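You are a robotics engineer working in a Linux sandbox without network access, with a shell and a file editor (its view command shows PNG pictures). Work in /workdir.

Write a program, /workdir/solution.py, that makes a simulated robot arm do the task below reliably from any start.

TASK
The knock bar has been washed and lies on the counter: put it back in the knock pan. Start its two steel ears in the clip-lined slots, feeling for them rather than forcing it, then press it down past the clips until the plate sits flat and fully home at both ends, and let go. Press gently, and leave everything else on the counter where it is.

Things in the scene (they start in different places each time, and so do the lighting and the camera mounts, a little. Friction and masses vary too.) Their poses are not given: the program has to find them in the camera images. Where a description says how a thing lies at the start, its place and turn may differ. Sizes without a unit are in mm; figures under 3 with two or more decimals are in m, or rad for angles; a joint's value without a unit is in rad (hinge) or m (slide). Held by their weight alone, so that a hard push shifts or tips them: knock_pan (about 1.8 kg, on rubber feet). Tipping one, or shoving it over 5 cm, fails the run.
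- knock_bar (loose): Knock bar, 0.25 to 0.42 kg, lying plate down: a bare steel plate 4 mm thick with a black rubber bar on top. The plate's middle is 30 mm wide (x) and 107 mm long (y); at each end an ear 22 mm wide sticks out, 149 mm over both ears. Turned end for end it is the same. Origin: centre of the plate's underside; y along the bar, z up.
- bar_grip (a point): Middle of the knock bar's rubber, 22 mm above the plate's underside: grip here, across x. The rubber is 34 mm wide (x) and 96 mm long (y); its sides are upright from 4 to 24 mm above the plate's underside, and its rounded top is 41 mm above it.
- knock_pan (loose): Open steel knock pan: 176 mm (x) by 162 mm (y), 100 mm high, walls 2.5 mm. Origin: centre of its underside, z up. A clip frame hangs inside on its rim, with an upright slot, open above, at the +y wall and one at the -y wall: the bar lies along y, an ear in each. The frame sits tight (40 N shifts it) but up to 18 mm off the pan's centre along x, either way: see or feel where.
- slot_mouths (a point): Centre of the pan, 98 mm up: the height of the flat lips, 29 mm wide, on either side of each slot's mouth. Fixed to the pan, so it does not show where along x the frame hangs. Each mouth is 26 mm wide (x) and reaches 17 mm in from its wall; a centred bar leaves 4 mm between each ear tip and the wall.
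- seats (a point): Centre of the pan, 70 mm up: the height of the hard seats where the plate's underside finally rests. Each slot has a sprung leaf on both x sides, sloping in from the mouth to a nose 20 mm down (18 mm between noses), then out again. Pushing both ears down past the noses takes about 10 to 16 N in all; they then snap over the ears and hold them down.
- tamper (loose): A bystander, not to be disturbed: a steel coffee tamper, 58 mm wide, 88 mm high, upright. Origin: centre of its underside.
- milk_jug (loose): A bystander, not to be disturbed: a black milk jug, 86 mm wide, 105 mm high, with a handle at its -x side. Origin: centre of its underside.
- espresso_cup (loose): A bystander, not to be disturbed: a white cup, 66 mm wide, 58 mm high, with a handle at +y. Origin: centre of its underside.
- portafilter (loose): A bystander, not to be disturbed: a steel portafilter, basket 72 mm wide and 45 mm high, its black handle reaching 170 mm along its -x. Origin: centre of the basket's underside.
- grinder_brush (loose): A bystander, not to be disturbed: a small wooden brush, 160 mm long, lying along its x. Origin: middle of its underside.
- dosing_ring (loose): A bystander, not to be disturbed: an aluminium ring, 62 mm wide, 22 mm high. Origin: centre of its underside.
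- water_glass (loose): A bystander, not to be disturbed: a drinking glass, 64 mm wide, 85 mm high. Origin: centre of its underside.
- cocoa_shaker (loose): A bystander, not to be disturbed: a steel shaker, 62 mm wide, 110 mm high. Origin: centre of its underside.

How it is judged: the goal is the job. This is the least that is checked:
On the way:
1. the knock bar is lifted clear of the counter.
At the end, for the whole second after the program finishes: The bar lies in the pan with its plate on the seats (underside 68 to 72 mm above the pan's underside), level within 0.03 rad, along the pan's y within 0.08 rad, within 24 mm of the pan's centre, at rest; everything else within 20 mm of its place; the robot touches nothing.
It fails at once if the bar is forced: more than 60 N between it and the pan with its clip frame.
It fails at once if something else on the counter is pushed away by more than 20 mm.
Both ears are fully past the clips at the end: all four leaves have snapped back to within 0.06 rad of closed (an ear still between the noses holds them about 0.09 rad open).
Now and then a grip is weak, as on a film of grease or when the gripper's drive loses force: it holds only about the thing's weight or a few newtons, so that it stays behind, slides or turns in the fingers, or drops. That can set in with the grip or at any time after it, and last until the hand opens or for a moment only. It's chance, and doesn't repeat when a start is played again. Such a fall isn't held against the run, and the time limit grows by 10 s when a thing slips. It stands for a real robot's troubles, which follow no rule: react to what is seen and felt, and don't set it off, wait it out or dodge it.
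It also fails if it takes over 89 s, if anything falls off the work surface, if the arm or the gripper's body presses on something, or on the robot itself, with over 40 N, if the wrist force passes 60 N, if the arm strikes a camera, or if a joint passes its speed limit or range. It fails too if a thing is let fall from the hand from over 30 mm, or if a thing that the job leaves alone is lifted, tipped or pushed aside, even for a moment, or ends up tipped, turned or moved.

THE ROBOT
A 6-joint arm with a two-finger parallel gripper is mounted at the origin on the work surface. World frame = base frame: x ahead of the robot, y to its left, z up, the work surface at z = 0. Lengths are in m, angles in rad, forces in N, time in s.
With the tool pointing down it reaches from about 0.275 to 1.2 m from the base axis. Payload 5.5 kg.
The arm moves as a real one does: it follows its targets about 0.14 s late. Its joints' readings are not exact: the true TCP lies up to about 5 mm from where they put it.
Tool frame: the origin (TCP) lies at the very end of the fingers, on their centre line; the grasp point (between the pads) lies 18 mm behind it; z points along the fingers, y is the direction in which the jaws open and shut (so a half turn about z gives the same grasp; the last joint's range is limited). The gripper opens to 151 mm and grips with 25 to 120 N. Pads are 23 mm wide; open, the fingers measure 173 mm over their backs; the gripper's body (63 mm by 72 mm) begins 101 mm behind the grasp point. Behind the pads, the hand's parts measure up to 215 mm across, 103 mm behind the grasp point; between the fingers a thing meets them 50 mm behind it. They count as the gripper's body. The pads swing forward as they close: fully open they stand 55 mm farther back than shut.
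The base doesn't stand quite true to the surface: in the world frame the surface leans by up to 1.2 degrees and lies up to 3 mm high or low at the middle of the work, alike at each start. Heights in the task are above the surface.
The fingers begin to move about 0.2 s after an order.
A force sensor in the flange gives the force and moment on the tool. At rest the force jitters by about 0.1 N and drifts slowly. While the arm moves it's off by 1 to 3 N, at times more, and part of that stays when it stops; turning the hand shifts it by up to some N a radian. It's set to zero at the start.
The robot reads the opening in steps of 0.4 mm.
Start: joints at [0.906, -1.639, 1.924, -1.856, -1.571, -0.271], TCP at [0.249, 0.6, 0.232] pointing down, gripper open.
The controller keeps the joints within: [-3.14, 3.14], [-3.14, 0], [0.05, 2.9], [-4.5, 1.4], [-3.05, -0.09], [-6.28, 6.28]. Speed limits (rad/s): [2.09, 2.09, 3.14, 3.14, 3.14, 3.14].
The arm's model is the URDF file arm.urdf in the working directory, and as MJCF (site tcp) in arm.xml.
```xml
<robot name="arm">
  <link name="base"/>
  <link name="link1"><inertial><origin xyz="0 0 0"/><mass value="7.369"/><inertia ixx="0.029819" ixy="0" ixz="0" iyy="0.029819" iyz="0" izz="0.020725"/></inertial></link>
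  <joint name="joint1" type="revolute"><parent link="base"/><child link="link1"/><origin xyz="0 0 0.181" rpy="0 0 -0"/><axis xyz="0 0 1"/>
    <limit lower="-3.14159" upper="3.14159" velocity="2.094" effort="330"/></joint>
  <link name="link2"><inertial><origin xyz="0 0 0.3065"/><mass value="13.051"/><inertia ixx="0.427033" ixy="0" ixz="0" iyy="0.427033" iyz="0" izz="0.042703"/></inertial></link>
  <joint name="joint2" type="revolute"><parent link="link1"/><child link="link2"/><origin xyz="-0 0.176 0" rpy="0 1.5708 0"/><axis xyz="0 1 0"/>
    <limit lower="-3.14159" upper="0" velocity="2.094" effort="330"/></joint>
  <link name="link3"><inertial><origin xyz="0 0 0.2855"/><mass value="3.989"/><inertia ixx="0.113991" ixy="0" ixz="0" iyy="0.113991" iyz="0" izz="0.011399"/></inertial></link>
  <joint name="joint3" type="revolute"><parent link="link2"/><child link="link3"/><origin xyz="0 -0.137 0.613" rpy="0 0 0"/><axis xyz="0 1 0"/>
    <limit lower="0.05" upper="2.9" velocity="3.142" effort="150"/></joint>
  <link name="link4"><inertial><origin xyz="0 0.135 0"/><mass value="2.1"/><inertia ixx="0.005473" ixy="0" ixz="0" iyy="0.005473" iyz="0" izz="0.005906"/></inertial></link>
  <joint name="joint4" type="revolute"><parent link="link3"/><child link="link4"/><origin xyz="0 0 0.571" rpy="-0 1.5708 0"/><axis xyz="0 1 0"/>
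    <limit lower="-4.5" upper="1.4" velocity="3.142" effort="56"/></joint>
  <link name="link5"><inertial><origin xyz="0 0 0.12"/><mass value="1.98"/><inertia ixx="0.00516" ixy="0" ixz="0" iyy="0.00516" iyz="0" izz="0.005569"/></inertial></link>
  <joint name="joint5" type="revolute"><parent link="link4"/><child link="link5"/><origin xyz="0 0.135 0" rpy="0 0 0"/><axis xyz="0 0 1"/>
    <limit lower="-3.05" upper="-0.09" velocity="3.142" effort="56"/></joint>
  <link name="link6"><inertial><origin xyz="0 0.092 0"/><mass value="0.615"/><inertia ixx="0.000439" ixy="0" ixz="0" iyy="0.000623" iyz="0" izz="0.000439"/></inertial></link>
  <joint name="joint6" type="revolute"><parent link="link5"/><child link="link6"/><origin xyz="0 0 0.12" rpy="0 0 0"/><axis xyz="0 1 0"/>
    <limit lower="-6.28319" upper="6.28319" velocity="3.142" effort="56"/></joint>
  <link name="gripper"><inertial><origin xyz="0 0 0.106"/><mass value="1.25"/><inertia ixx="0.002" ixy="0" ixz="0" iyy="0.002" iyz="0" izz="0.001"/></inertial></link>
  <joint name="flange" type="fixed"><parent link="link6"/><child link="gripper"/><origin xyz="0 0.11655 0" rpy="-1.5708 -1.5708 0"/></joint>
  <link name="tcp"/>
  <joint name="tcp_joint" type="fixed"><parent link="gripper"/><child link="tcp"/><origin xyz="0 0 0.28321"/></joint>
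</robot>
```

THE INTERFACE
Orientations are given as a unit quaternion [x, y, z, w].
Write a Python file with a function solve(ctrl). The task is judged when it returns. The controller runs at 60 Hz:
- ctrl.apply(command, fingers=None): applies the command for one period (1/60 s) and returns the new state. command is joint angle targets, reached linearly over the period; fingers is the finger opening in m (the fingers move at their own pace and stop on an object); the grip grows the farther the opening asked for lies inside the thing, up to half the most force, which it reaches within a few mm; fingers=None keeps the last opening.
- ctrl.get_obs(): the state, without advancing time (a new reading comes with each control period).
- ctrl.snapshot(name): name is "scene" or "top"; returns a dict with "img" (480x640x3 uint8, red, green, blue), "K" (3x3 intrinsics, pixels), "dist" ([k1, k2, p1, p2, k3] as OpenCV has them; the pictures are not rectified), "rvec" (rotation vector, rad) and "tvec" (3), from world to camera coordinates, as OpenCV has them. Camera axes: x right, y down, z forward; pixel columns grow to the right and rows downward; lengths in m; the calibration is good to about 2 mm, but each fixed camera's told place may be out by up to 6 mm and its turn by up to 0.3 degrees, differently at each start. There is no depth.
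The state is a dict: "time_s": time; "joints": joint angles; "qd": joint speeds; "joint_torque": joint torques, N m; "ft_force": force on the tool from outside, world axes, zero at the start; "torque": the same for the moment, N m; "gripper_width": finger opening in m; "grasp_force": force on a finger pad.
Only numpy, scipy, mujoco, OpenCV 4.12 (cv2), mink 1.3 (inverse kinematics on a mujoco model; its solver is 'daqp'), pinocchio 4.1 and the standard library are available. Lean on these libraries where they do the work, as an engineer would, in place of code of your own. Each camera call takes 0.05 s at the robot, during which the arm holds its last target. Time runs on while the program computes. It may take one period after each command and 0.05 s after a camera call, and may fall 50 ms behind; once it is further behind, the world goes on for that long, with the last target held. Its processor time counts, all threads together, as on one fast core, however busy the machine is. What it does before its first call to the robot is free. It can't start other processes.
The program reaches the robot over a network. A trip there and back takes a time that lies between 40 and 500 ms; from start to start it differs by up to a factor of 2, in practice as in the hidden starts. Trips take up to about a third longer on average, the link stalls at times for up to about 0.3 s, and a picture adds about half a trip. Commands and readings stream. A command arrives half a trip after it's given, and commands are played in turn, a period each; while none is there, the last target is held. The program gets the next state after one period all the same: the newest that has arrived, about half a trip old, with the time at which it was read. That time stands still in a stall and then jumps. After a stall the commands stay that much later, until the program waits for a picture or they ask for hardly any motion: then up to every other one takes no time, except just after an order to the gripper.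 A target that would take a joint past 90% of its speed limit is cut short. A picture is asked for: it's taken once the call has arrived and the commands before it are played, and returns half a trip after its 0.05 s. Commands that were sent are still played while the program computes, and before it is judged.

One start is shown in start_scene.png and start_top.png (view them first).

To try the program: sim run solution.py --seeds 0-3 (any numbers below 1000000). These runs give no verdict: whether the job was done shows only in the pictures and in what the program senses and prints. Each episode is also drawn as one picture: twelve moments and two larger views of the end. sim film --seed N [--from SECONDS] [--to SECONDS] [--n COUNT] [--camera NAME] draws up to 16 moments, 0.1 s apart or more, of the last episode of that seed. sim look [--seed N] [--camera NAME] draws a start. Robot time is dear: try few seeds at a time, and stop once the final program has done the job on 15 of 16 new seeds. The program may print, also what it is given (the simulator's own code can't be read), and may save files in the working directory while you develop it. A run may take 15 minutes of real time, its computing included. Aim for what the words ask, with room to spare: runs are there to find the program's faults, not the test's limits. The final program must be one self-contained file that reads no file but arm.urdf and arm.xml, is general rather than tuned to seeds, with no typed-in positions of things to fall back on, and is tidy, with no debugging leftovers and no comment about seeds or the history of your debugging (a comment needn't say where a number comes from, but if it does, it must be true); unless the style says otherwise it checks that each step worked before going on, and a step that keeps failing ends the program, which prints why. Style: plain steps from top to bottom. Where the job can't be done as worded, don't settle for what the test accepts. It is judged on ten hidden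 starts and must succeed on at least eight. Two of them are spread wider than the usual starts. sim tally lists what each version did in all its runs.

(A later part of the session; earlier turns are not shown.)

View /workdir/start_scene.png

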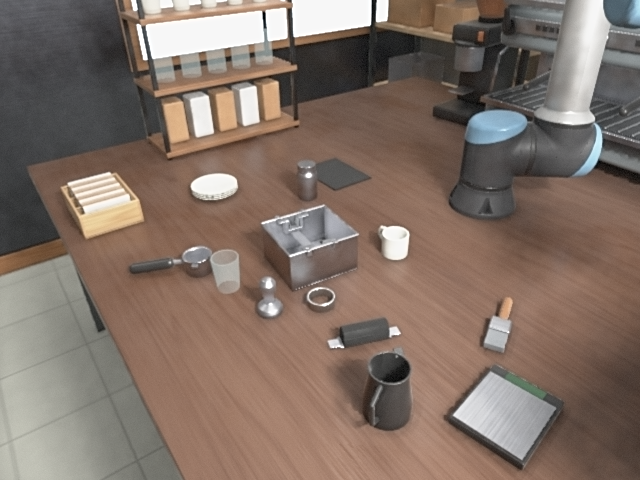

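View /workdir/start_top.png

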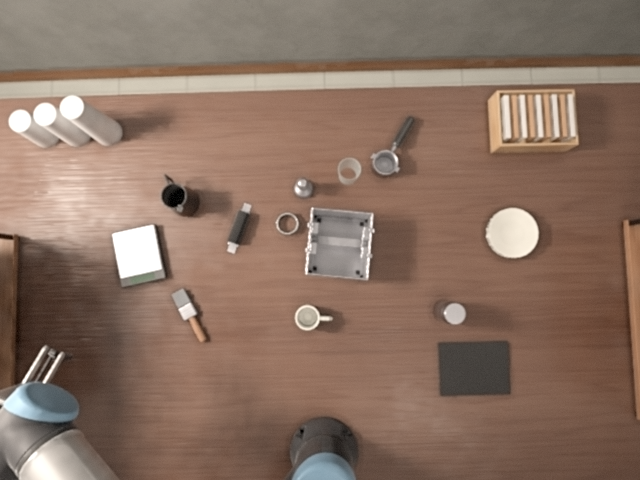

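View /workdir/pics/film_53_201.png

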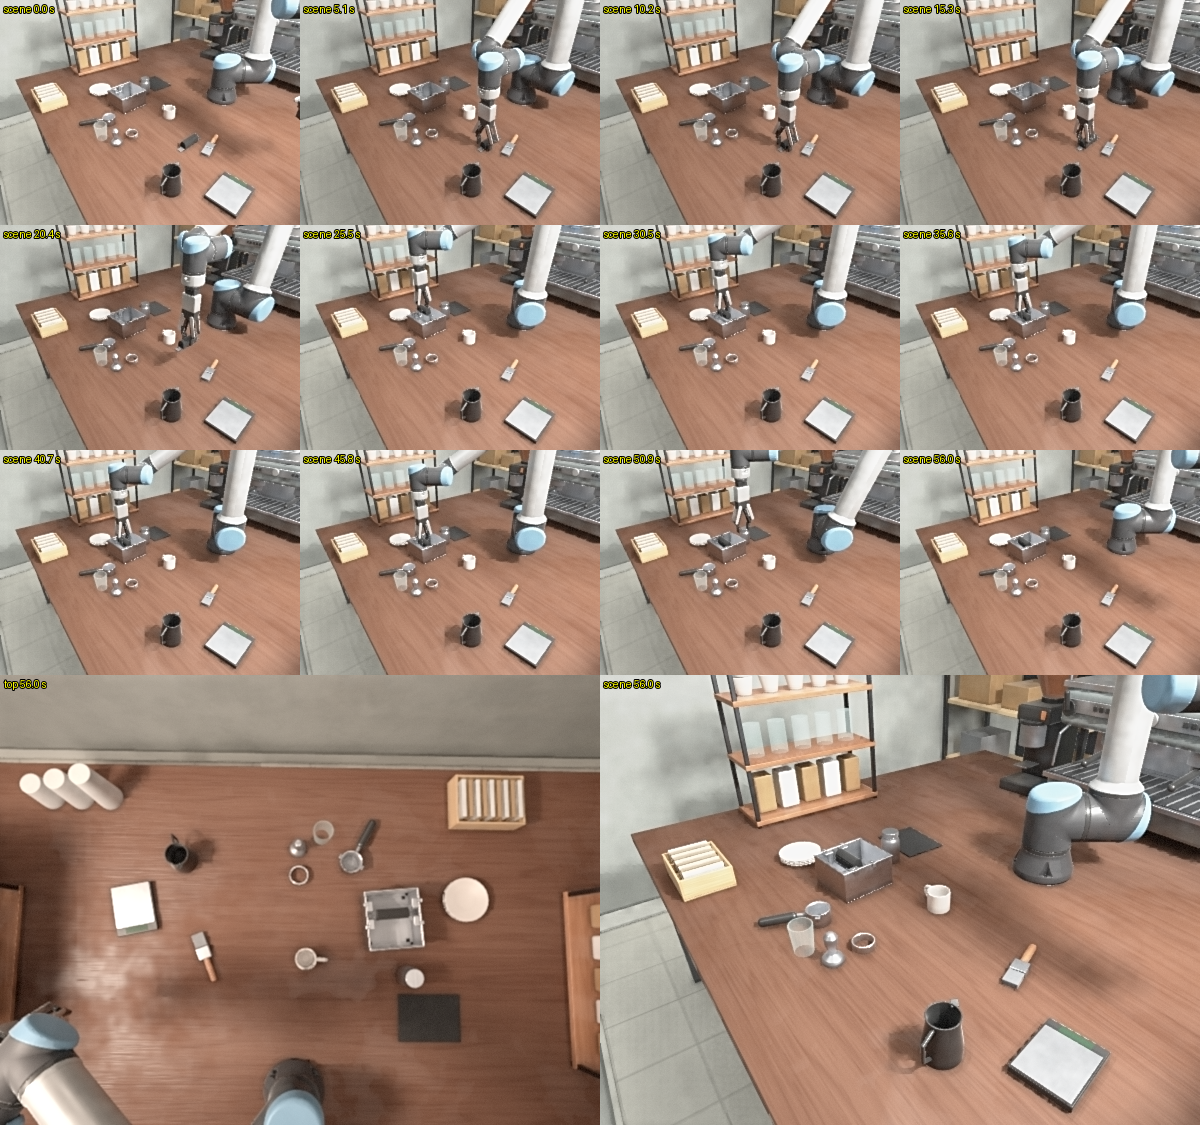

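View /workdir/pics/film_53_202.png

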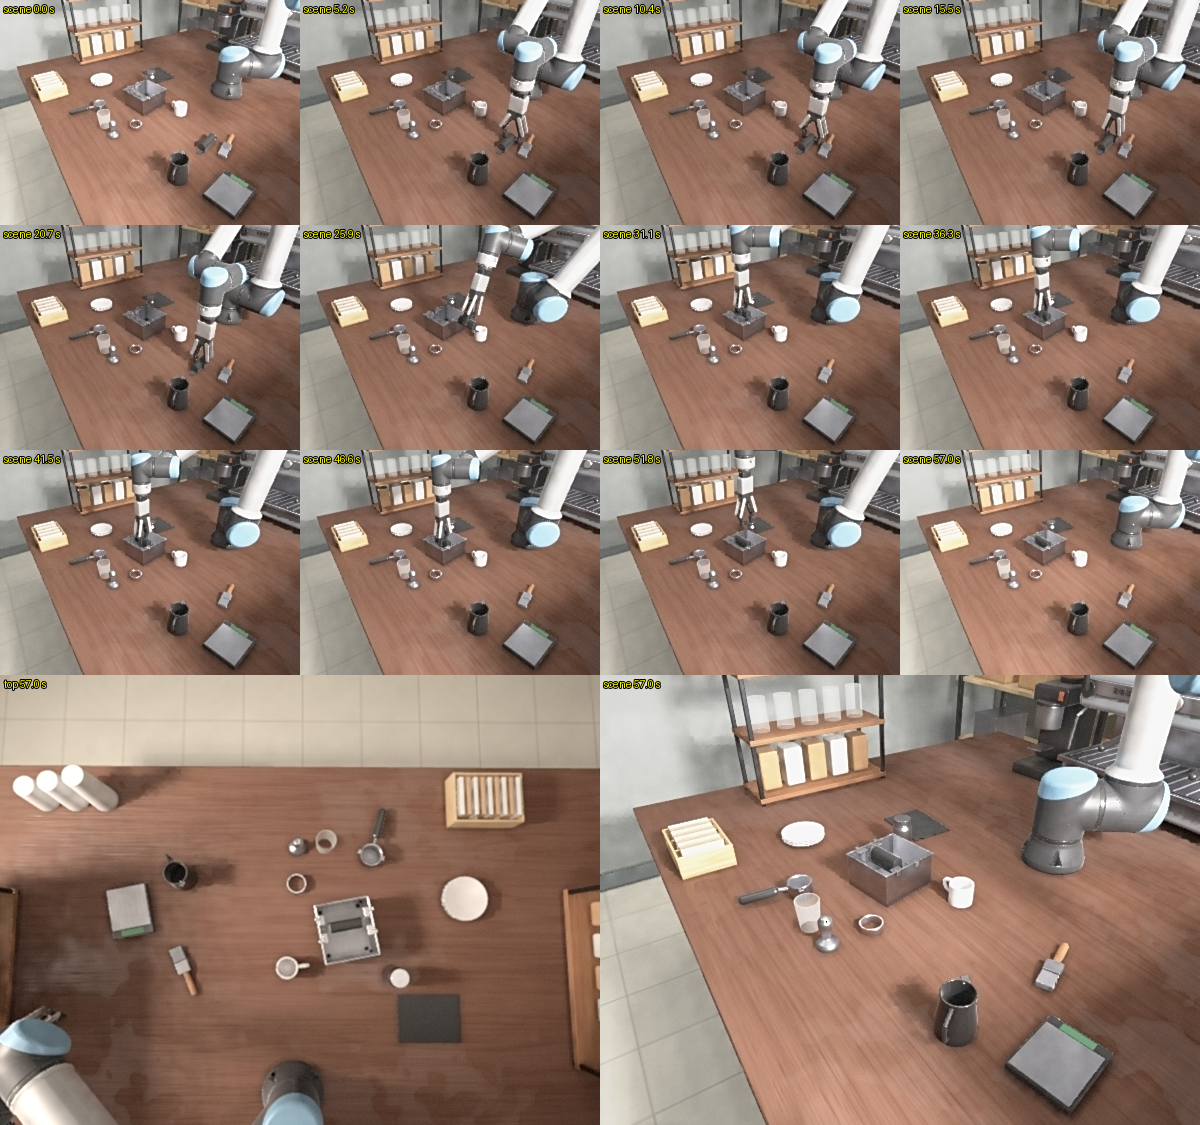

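```bash
cd /workdir && sed -n 322,418p solution.py; sim run solution.py --seeds 204-209
```

```text
    turned = min(rough[2], fine[2]) > 0.15 or max(rough[2], fine[2]) < -0.15
    pitch = fine[2] if turned else 0.0
    start = max(np.r_[rough[:2], pitch] + shifts(0.006, 0.001), key=sharpness)
    shift = refine(lambda xy: sharpness(np.r_[xy, pitch]), start[:2], np.full(2, 0.0005))
    return pitch, np.r_[shift, 0]


def rubber_outline(view, pan_pose, bar, underside=True):
    """How well a dark outline fits the rubber of a bar at (x, y, yaw, z) in the pan's frame."""
    uv = view.project(place(pan_pose, place(bar, RUBBER + bar[3] * UP)))
    hull = uv[cv2.convexHull(uv.astype(np.float32), returnPoints=False).ravel()]
    hull = np.vstack([hull, hull[:1]])
    way = np.r_[0, np.linalg.norm(np.diff(hull, axis=0), axis=1).cumsum()]
    points = np.stack([np.interp(np.linspace(0, way[-1], 81), way, c) for c in hull.T], axis=1)
    normal = np.diff(points, axis=0)[:, ::-1] * [1, -1]
    normal /= np.linalg.norm(normal, axis=1, keepdims=True)
    middle = (points[1:] + points[:-1]) / 2
    outside, inside = view.pixels(view.light, middle + np.multiply.outer([1.2, -1.2], normal)) + 10
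    return np.clip(np.log(outside / inside), -0.3, 0.6)[underside | (normal[:, 1] < 0.5)].mean()


def fit_height(scene, pan, bar, heights, ray=UP, underside=True):
    """Slide the bar along the ray until its rubber fits the scene picture."""
    bars = bar + np.outer(heights - bar[3], [ray[0], ray[1], 0, ray[2]]) / ray[2]
    return max(bars, key=lambda b: rubber_outline(scene, pan.scene_pose, b, underside))


def find_bar_in_pan(top, scene, empty, pan):
    """(x, y, yaw, z) in the pan's frame of a bar that lies in or on it. None if there is none.

    empty is the top view from before the bar was moved.
    """
    change, = top.plans(RIM_Z, cv2.blur(np.log((top.light + 10) / (empty.light + 10)), (3, 3)))
    cells = np.argwhere(np.linalg.norm(GRID - pan.pose[:2], axis=-1) < 0.075)
    rubber = mirrored([[0.007, y] for y in (0.006, 0.021, 0.036)])
    beside = mirrored([[0.027, 0.012], [0.027, 0.036], [0.005, 0.060]])
    pose, found = best_pose(lambda yaw: around(change, cells, yaw, beside).mean(axis=1)
                            - around(change, cells, yaw, rubber).mean(axis=1), cells, 5)
    if found < 0.2:
        return None
    x, y, yaw = rot("z", -pan.pose[2]) @ (pose - pan.pose)
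    z = RIM_Z - RUBBER_TOP / 2
    bar = np.r_[refine(lambda p: rubber_outline(top, pan.pose, np.r_[p, z]),
                       np.array([x, y, half_turn_near(yaw, 0)]), np.array([0.002, 0.002, 0.03])), z]
    ray = rot("z", -pan.pose[2]) @ (top.eye - place(pan.pose, [bar[0], bar[1], z]))
    return fit_height(scene, pan, bar, np.arange(0.03, 0.115, 0.001), ray, underside=False)


def showing_places(top, pan, start):
    """Poses (position, turn) for showing the held bar to the top camera, best first.

    They lie near the pan, with the hand leaning out of the camera's way, and over bare counter:
    there the ears stand out, and a bar that slips out (forward, along the fingers) can be gripped again.
    """
    room = np.array([[x, y, 0] for x in np.linspace(-0.05, 0.10, 13) for y in np.linspace(-0.08, 0.08, 11)])
    behind_ears = mirrored([[x, y, 0] for x in (0.004, 0.014, 0.024) for y in (0.055, 0.07, 0.085)])
    level = rot("z", pan.pose[2])
    places = []
    for offset in shifts(0.25, 0.025):
        position = place(pan.pose, offset + CARRY_Z * UP)
        ray = level.T @ (top.eye - position)
        lean = np.arctan2(ray[0], ray[2]) - 0.4
        turn = level @ rot("y", lean)
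        wrist = position + MOMENT_ARM * turn[:, 2]
        if np.linalg.norm(wrist[:2]) < 0.33 or lean < -0.75:
            continue
        clutter = [(top.sample(top.warm, points) < 0.7 * top.wood).mean()
                   for points in (behind_ears @ turn.T + position, room @ level.T + position * [1, 1, 0])]
        cost = (3 * clutter[0] + 0.7 * np.sqrt(clutter[1]) + 1.5 * np.linalg.norm(offset) + 0.1 * abs(lean)
                + 0.3 * np.linalg.norm(position[:2] - start[:2]))
        places.append((cost, position, turn))
    chosen = []
    for _, position, turn in sorted(places, key=lambda p: p[0]):
        if len(chosen) < 3 and all(np.linalg.norm(position - other) > 0.07 for other, _ in chosen):
            chosen.append((position, turn))
    return chosen


# ----------------------------------------------------------------- the arm

# The hand in the bar's frame: pointing down, jaws along x.
HAND = np.array([[0.0, 1, 0], [1, 0, 0], [0, 0, -1]])


class Arm:
    """Straight-line moves of the TCP, and a slow descent that stops on contact."""

    def __init__(self, ctrl):
        model = mujoco.MjModel.from_xml_path("arm.xml")
        self.target, self.actual = mink.Configuration(model), mink.Configuration(model)
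        self.task = mink.FrameTask("tcp", "site", position_cost=1.0, orientation_cost=0.5)
        self.ctrl, self.state = ctrl, ctrl.get_obs()
        self.target.update(np.array(self.state["joints"]))
        self.position, self.turn = self.home = self.measured()
        self.fingers = None
        self.zero, self.sag = np.zeros(6), np.zeros(3)

seed 204: ran (42.03 s, 0.13 s of it while the program computed)
  peaks (forces smoothed over 0.04 s; joint_speed as a share of its limit): {'wrist_N': 25.15, 'joint_speed': 0.6}
  printed:
    Done: the bar was felt to meet both seats, and is seen there.
seed 205: ran (41.39 s, 0.24 s of it while the program computed)
  peaks (forces smoothed over 0.04 s; joint_speed as a share of its limit): {'wrist_N': 25.33, 'joint_speed': 0.6}
  printed:
    Done: the bar was felt to meet both seats, and is seen there.
seed 206: ran (46.25 s, 0.28 s of it while the program computed)
  peaks (forces smoothed over 0.04 s; joint_speed as a share of its limit): {'wrist_N': 23.8, 'joint_speed': 0.53}
  printed:
    Done: the bar was felt to meet both seats, and is seen there.
seed 207: ran (59.28 s, 0.22 s of it while the program computed)
  peaks (forces smoothed over 0.04 s; joint_speed as a share of its limit): {'wrist_N': 31.2, 'joint_speed': 0.62}
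  printed:
    Attempt 1: the bar does not bear evenly on both seats.
    Done: the bar was felt to meet both seats, and is seen there.
seed 208: ran (43.38 s, 0.18 s of it while the program computed)
  peaks (forces smoothed over 0.04 s; joint_speed as a share of its limit): {'wrist_N': 24.42, 'joint_speed': 0.46}
  printed:
    Done: the bar was felt to meet both seats, and is seen there.
seed 209: ran (40.42 s, 0.13 s of it while the program computed)
  peaks (forces smoothed over 0.04 s; joint_speed as a share of its limit): {'wrist_N': 24.35, 'joint_speed': 0.54}
  printed:
    Done: the bar was felt to meet both seats, and is seen there.
seed 204 drawn, picture: /workdir/pics/film_59_204.png
seed 205 drawn, picture: /workdir/pics/film_59_205.png
seed 206 drawn, picture: /workdir/pics/film_59_206.png
seed 207 drawn, picture: /workdir/pics/film_59_207.png
seed 208 drawn, picture: /workdir/pics/film_59_208.png
seed 209 drawn, picture: /workdir/pics/film_59_209.png
6 run
```

View /workdir/pics/film_59_207.png

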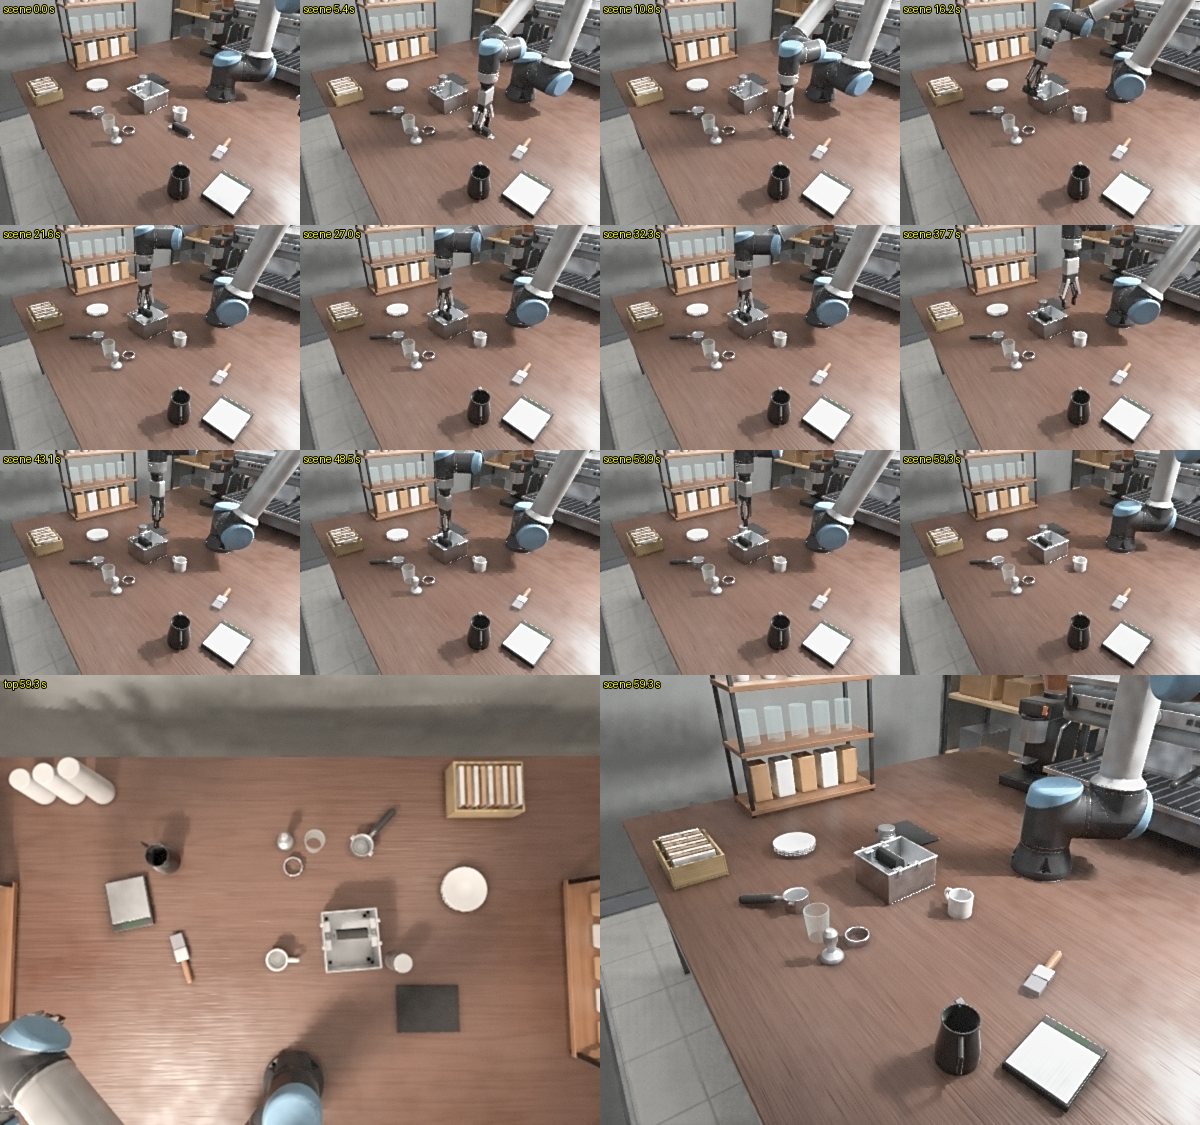

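```bash
cd /workdir && sim run solution.py --seeds 210-215
```

```text
seed 210: ran (88.8 s, 0.21 s of it while the program computed)
  peaks (forces smoothed over 0.04 s; joint_speed as a share of its limit): {'wrist_N': 25.79, 'joint_speed': 0.56}
  printed:
    The ears do not find the slots.
    Done: the bar was felt to meet both seats, and is seen there.
seed 211: ran (49.68 s, 0.28 s of it while the program computed)
  peaks (forces smoothed over 0.04 s; joint_speed as a share of its limit): {'wrist_N': 22.84, 'joint_speed': 0.56}
  printed:
    Done: the bar was felt to meet both seats, and is seen there.
seed 212: ran (43.12 s, 0.34 s of it while the program computed)
  peaks (forces smoothed over 0.04 s; joint_speed as a share of its limit): {'wrist_N': 30.66, 'joint_speed': 0.54}
  printed:
    Done: the bar was felt to meet both seats, and is seen there.
seed 213: ran (48.44 s, 0.42 s of it while the program computed)
  peaks (forces smoothed over 0.04 s; joint_speed as a share of its limit): {'wrist_N': 24.38, 'joint_speed': 0.64}
  printed:
    Done: the bar was felt to meet both seats, and is seen there.
seed 214: ran (40.84 s, 0.15 s of it while the program computed)
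  peaks (forces smoothed over 0.04 s; joint_speed as a share of its limit): {'wrist_N': 18.08, 'joint_speed': 0.58}
  printed:
    Done: the bar was felt to meet both seats, and is seen there.
seed 215: ran (47.99 s, 0.24 s of it while the program computed)
  peaks (forces smoothed over 0.04 s; joint_speed as a share of its limit): {'wrist_N': 24.93, 'joint_speed': 0.59}
  printed:
    Done: the bar was felt to meet both seats, and is seen there.
seed 210 drawn, picture: /workdir/pics/film_65_210.png
seed 211 drawn, picture: /workdir/pics/film_65_211.png
seed 212 drawn, picture: /workdir/pics/film_65_212.png
seed 213 drawn, picture: /workdir/pics/film_65_213.png
seed 214 drawn, picture: /workdir/pics/film_65_214.png
seed 215 drawn, picture: /workdir/pics/film_65_215.png
6 run
```

View /workdir/pics/film_65_210.png

View /workdir/pics/film_65_214.png

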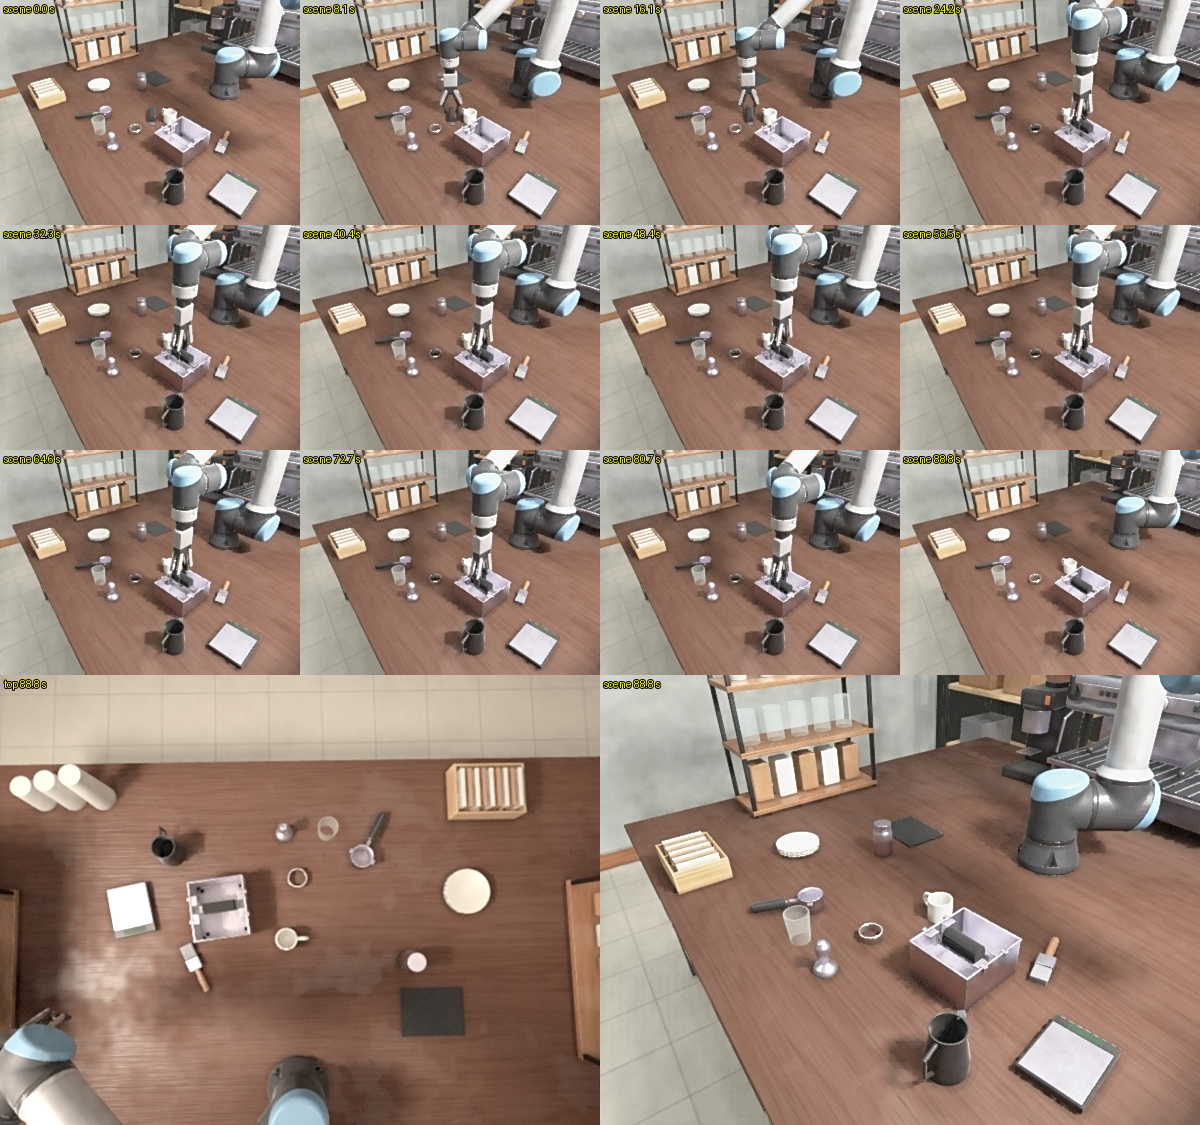

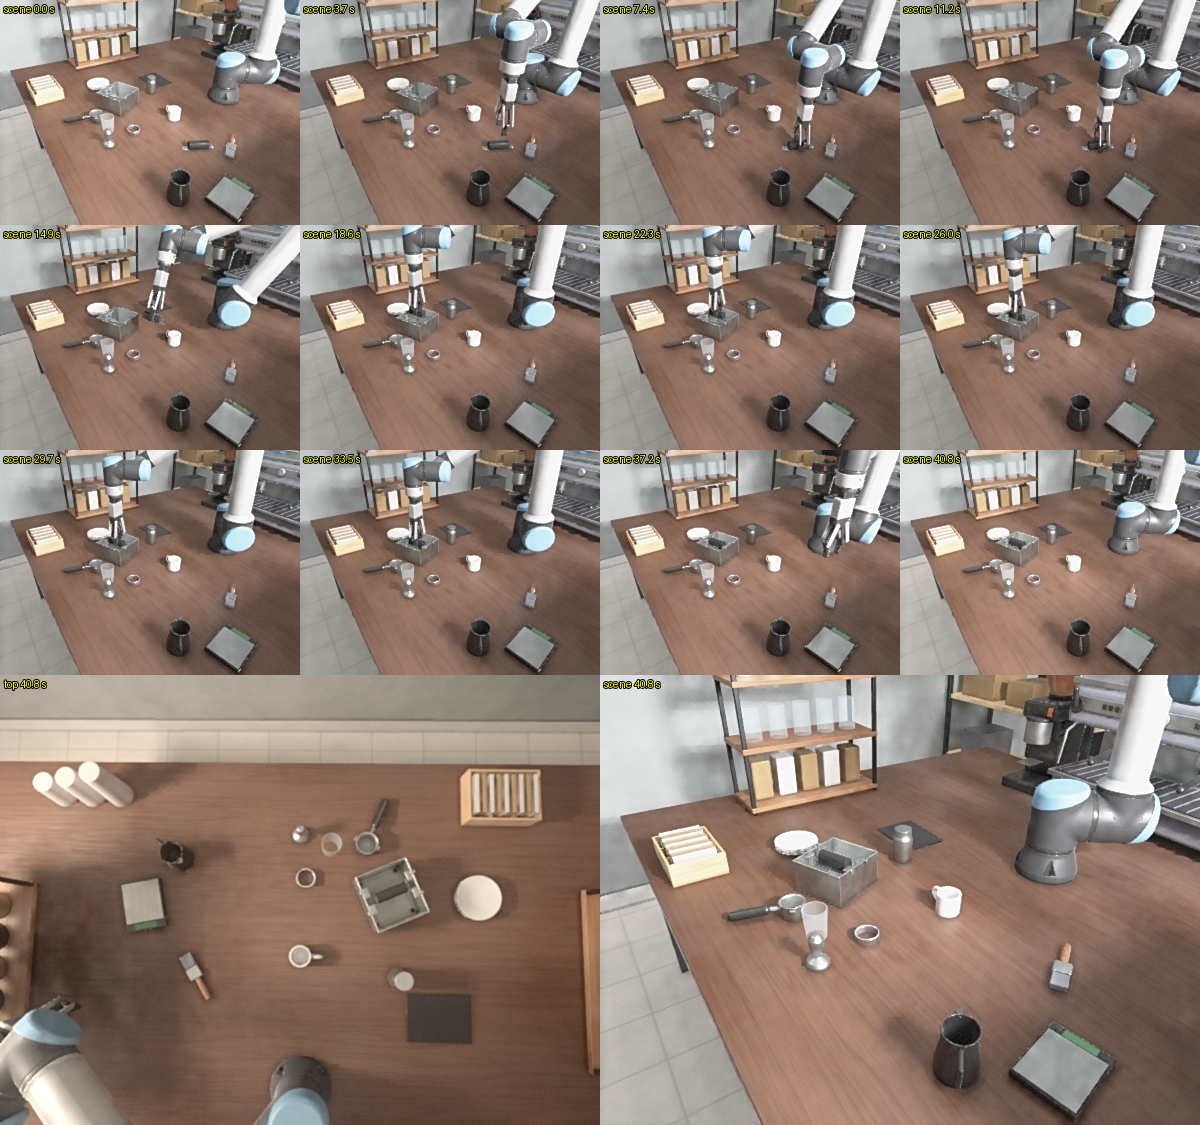

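```bash
cd /workdir && sim film --seed 210 --from 18 --to 78 --n 16 --camera top; sim tally | tail -25
python3 - <<'E'
import cv2,glob,numpy as np
ims=[]
for s in range(200,216):
    f=[g for g in glob.glob(f'pics/film_*_{s}.png') if g.split('_')[1] in('53','59','65')][0]
    im=cv2.imread(f)[675:,600:]
    c=im[110:400,130:470]
    c=cv2.resize(c,None,fx=1.35,fy=1.35,interpolation=cv2.INTER_CUBIC)
    cv2.putText(c,str(s),(5,22),0,0.8,(0,255,255),2)
    ims.append(c)
cv2.imwrite('dev/ends.png',np.vstack([np.hstack(ims[i:i+4]) for i in range(0,16,4)]))
E
```

View /workdir/dev/ends.png

```text
picture: /workdir/pics/part_0_210.png
versions 1-10: 33 runs
version 11, dev/injected.py: 3 runs, on seeds 24-26; peak wrist force 23 N, highest fall 103 mm, largest shift of a thing to be left alone 20 mm
version 12, dev/probed.py: 3 runs, on seeds 27-29; peak wrist force 26 N, highest fall 0 mm, largest shift of a thing to be left alone 0 mm
version 13, dev/logged.py: 1 runs, on seeds 103; peak wrist force 22 N, highest fall 0 mm, largest shift of a thing to be left alone 0 mm
version 14, dev/err_30.py: 1 runs, on seeds 30; peak wrist force 25 N, highest fall 0 mm, largest shift of a thing to be left alone 0 mm
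version 15, dev/err_31.py: 1 runs, on seeds 31; peak wrist force 15 N, highest fall 0 mm, largest shift of a thing to be left alone 0 mm
version 16, dev/err_32.py: 1 runs, on seeds 32; peak wrist force 21 N, highest fall 0 mm, largest shift of a thing to be left alone 0 mm
version 17, dev/onpan.py: 2 runs, on seeds 33-34; peak wrist force 29 N, highest fall 8 mm, largest shift of a thing to be left alone 0 mm
version 18, dev/unseen.py: 1 runs, on seeds 35; peak wrist force 22 N, highest fall 0 mm, largest shift of a thing to be left alone 0 mm
version 19, dev/t_33.py: 1 runs, on seeds 33; peak wrist force 25 N, highest fall 0 mm, largest shift of a thing to be left alone 0 mm
version 20, dev/t_34.py: 1 runs, on seeds 34; peak wrist force 65 N, highest fall 0 mm, largest shift of a thing to be left alone 0 mm
version 21, dev/t_36.py: 1 runs, on seeds 36; peak wrist force 26 N, highest fall 3 mm, largest shift of a thing to be left alone 0 mm
version 22, solution.py as it stands: 16 runs, on seeds 200-215; peak wrist force 31 N, highest fall 0 mm, largest shift of a thing to be left alone 0 mm
```

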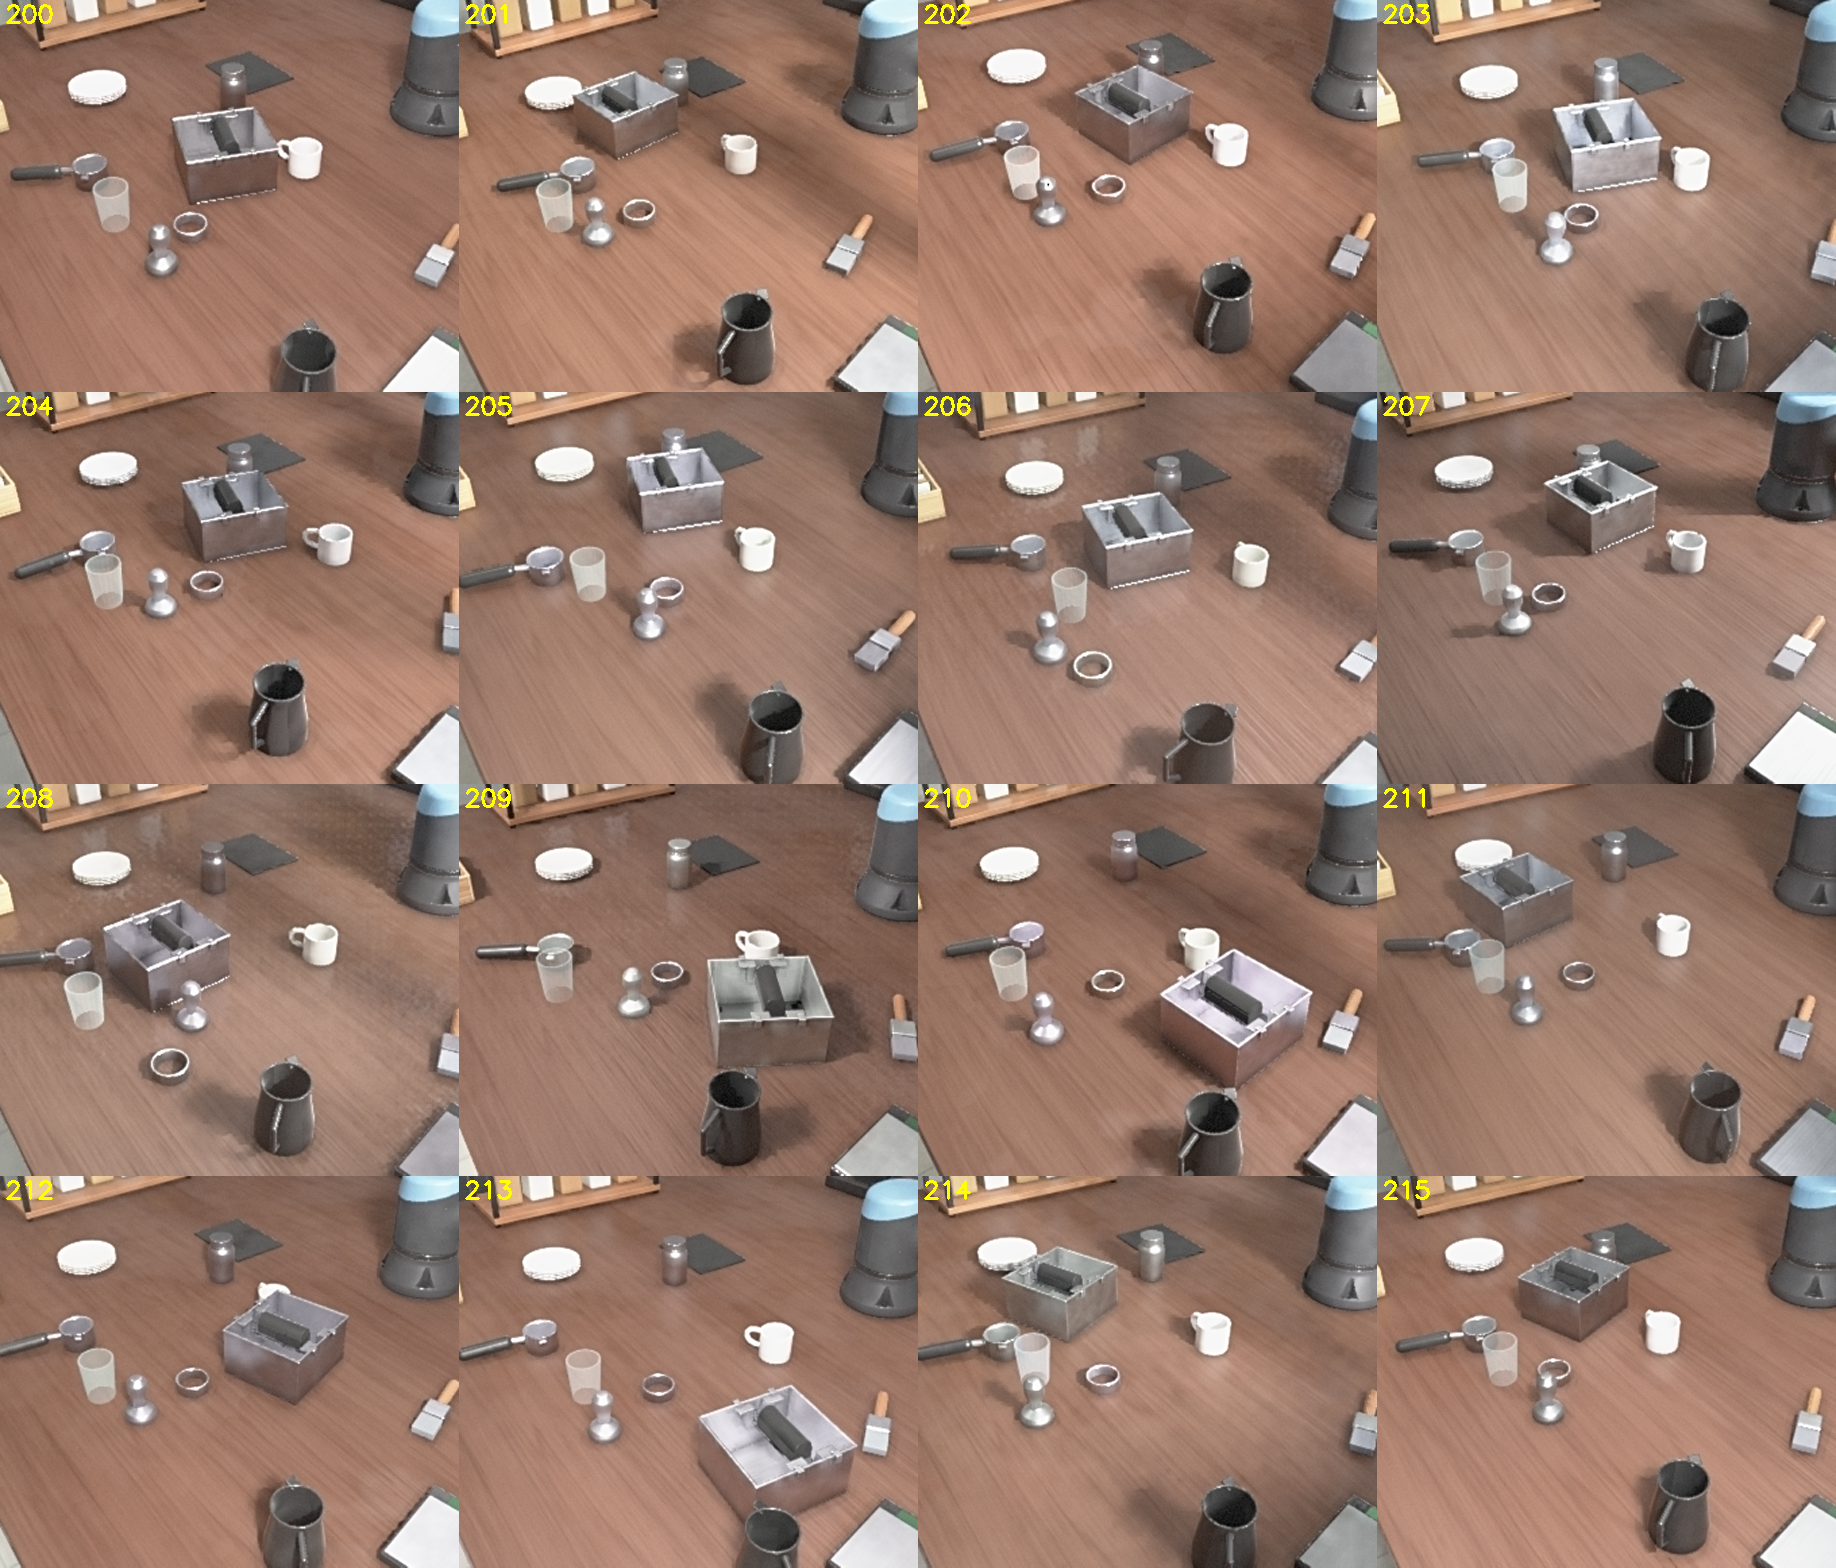

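View /workdir/pics/part_0_210.png

```bash
cd /workdir && sim tally --help 2>&1 | head; sim tally | head -30; grep -n -i "seed\|debug" solution.py; grep -n "open(\|import" solution.py
```

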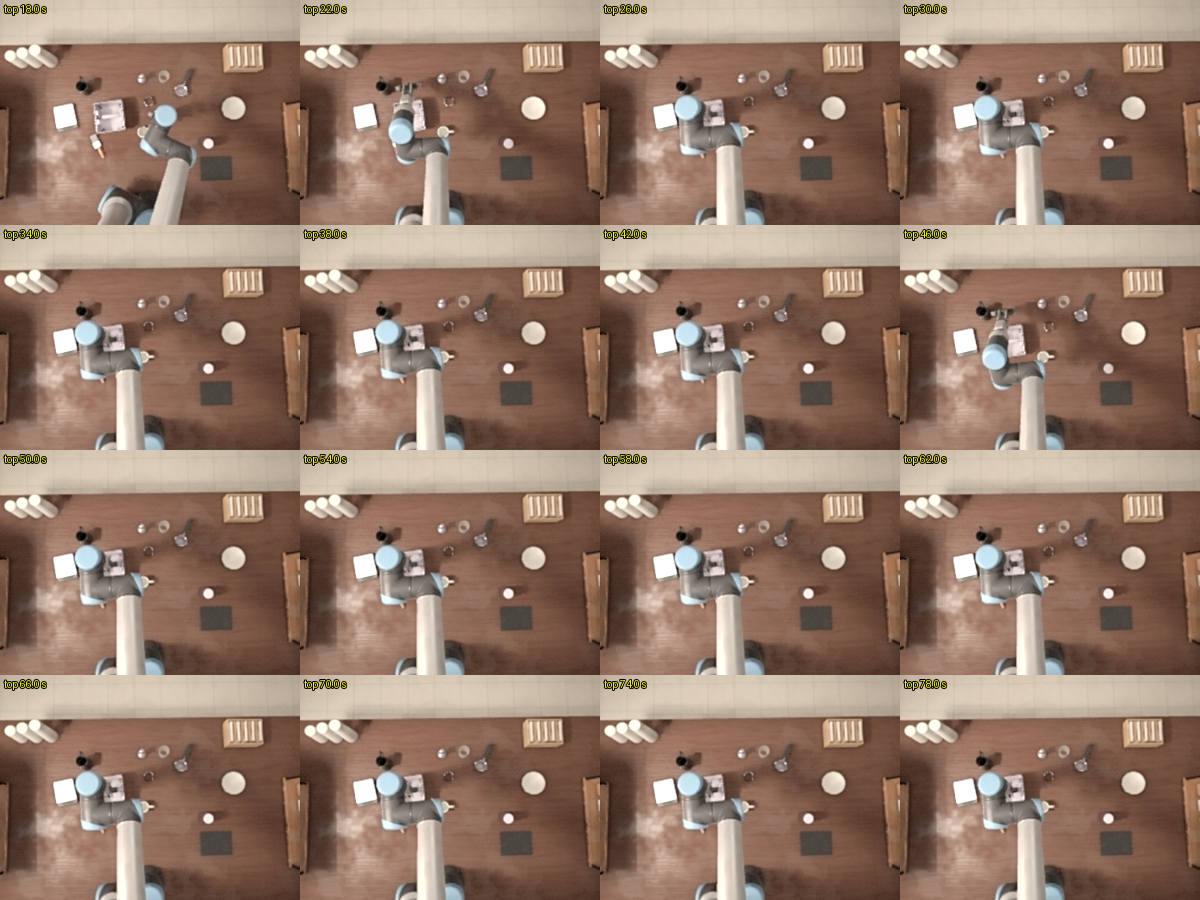

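```text
usage: sim tally [-h] [program]

positional arguments:
  program

options:
  -h, --help  show this help message and exit
versions 1-10: 33 runs
version 11, dev/injected.py: 3 runs, on seeds 24-26; peak wrist force 23 N, highest fall 103 mm, largest shift of a thing to be left alone 20 mm
version 12, dev/probed.py: 3 runs, on seeds 27-29; peak wrist force 26 N, highest fall 0 mm, largest shift of a thing to be left alone 0 mm
version 13, dev/logged.py: 1 runs, on seeds 103; peak wrist force 22 N, highest fall 0 mm, largest shift of a thing to be left alone 0 mm
version 14, dev/err_30.py: 1 runs, on seeds 30; peak wrist force 25 N, highest fall 0 mm, largest shift of a thing to be left alone 0 mm
version 15, dev/err_31.py: 1 runs, on seeds 31; peak wrist force 15 N, highest fall 0 mm, largest shift of a thing to be left alone 0 mm
version 16, dev/err_32.py: 1 runs, on seeds 32; peak wrist force 21 N, highest fall 0 mm, largest shift of a thing to be left alone 0 mm
version 17, dev/onpan.py: 2 runs, on seeds 33-34; peak wrist force 29 N, highest fall 8 mm, largest shift of a thing to be left alone 0 mm
version 18, dev/unseen.py: 1 runs, on seeds 35; peak wrist force 22 N, highest fall 0 mm, largest shift of a thing to be left alone 0 mm
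version 19, dev/t_33.py: 1 runs, on seeds 33; peak wrist force 25 N, highest fall 0 mm, largest shift of a thing to be left alone 0 mm
version 20, dev/t_34.py: 1 runs, on seeds 34; peak wrist force 65 N, highest fall 0 mm, largest shift of a thing to be left alone 0 mm
version 21, dev/t_36.py: 1 runs, on seeds 36; peak wrist force 26 N, highest fall 3 mm, largest shift of a thing to be left alone 0 mm
version 22, solution.py as it stands: 16 runs, on seeds 200-215; peak wrist force 31 N, highest fall 0 mm, largest shift of a thing to be left alone 0 mm
6:from collections import namedtuple
8:import cv2
9:import mink
10:import mujoco
11:import numpy as np
12:from scipy.ndimage import map_coordinates
13:from scipy.optimize import minimize
14:from scipy.spatial.transform import Rotation
506:    def open(self, width):
544:    arm.open(OPEN)
560:        arm.open(OPEN)
577:        arm.open(0.048)
692:    arm.open(0.0)
700:        arm.open(0.052)
```

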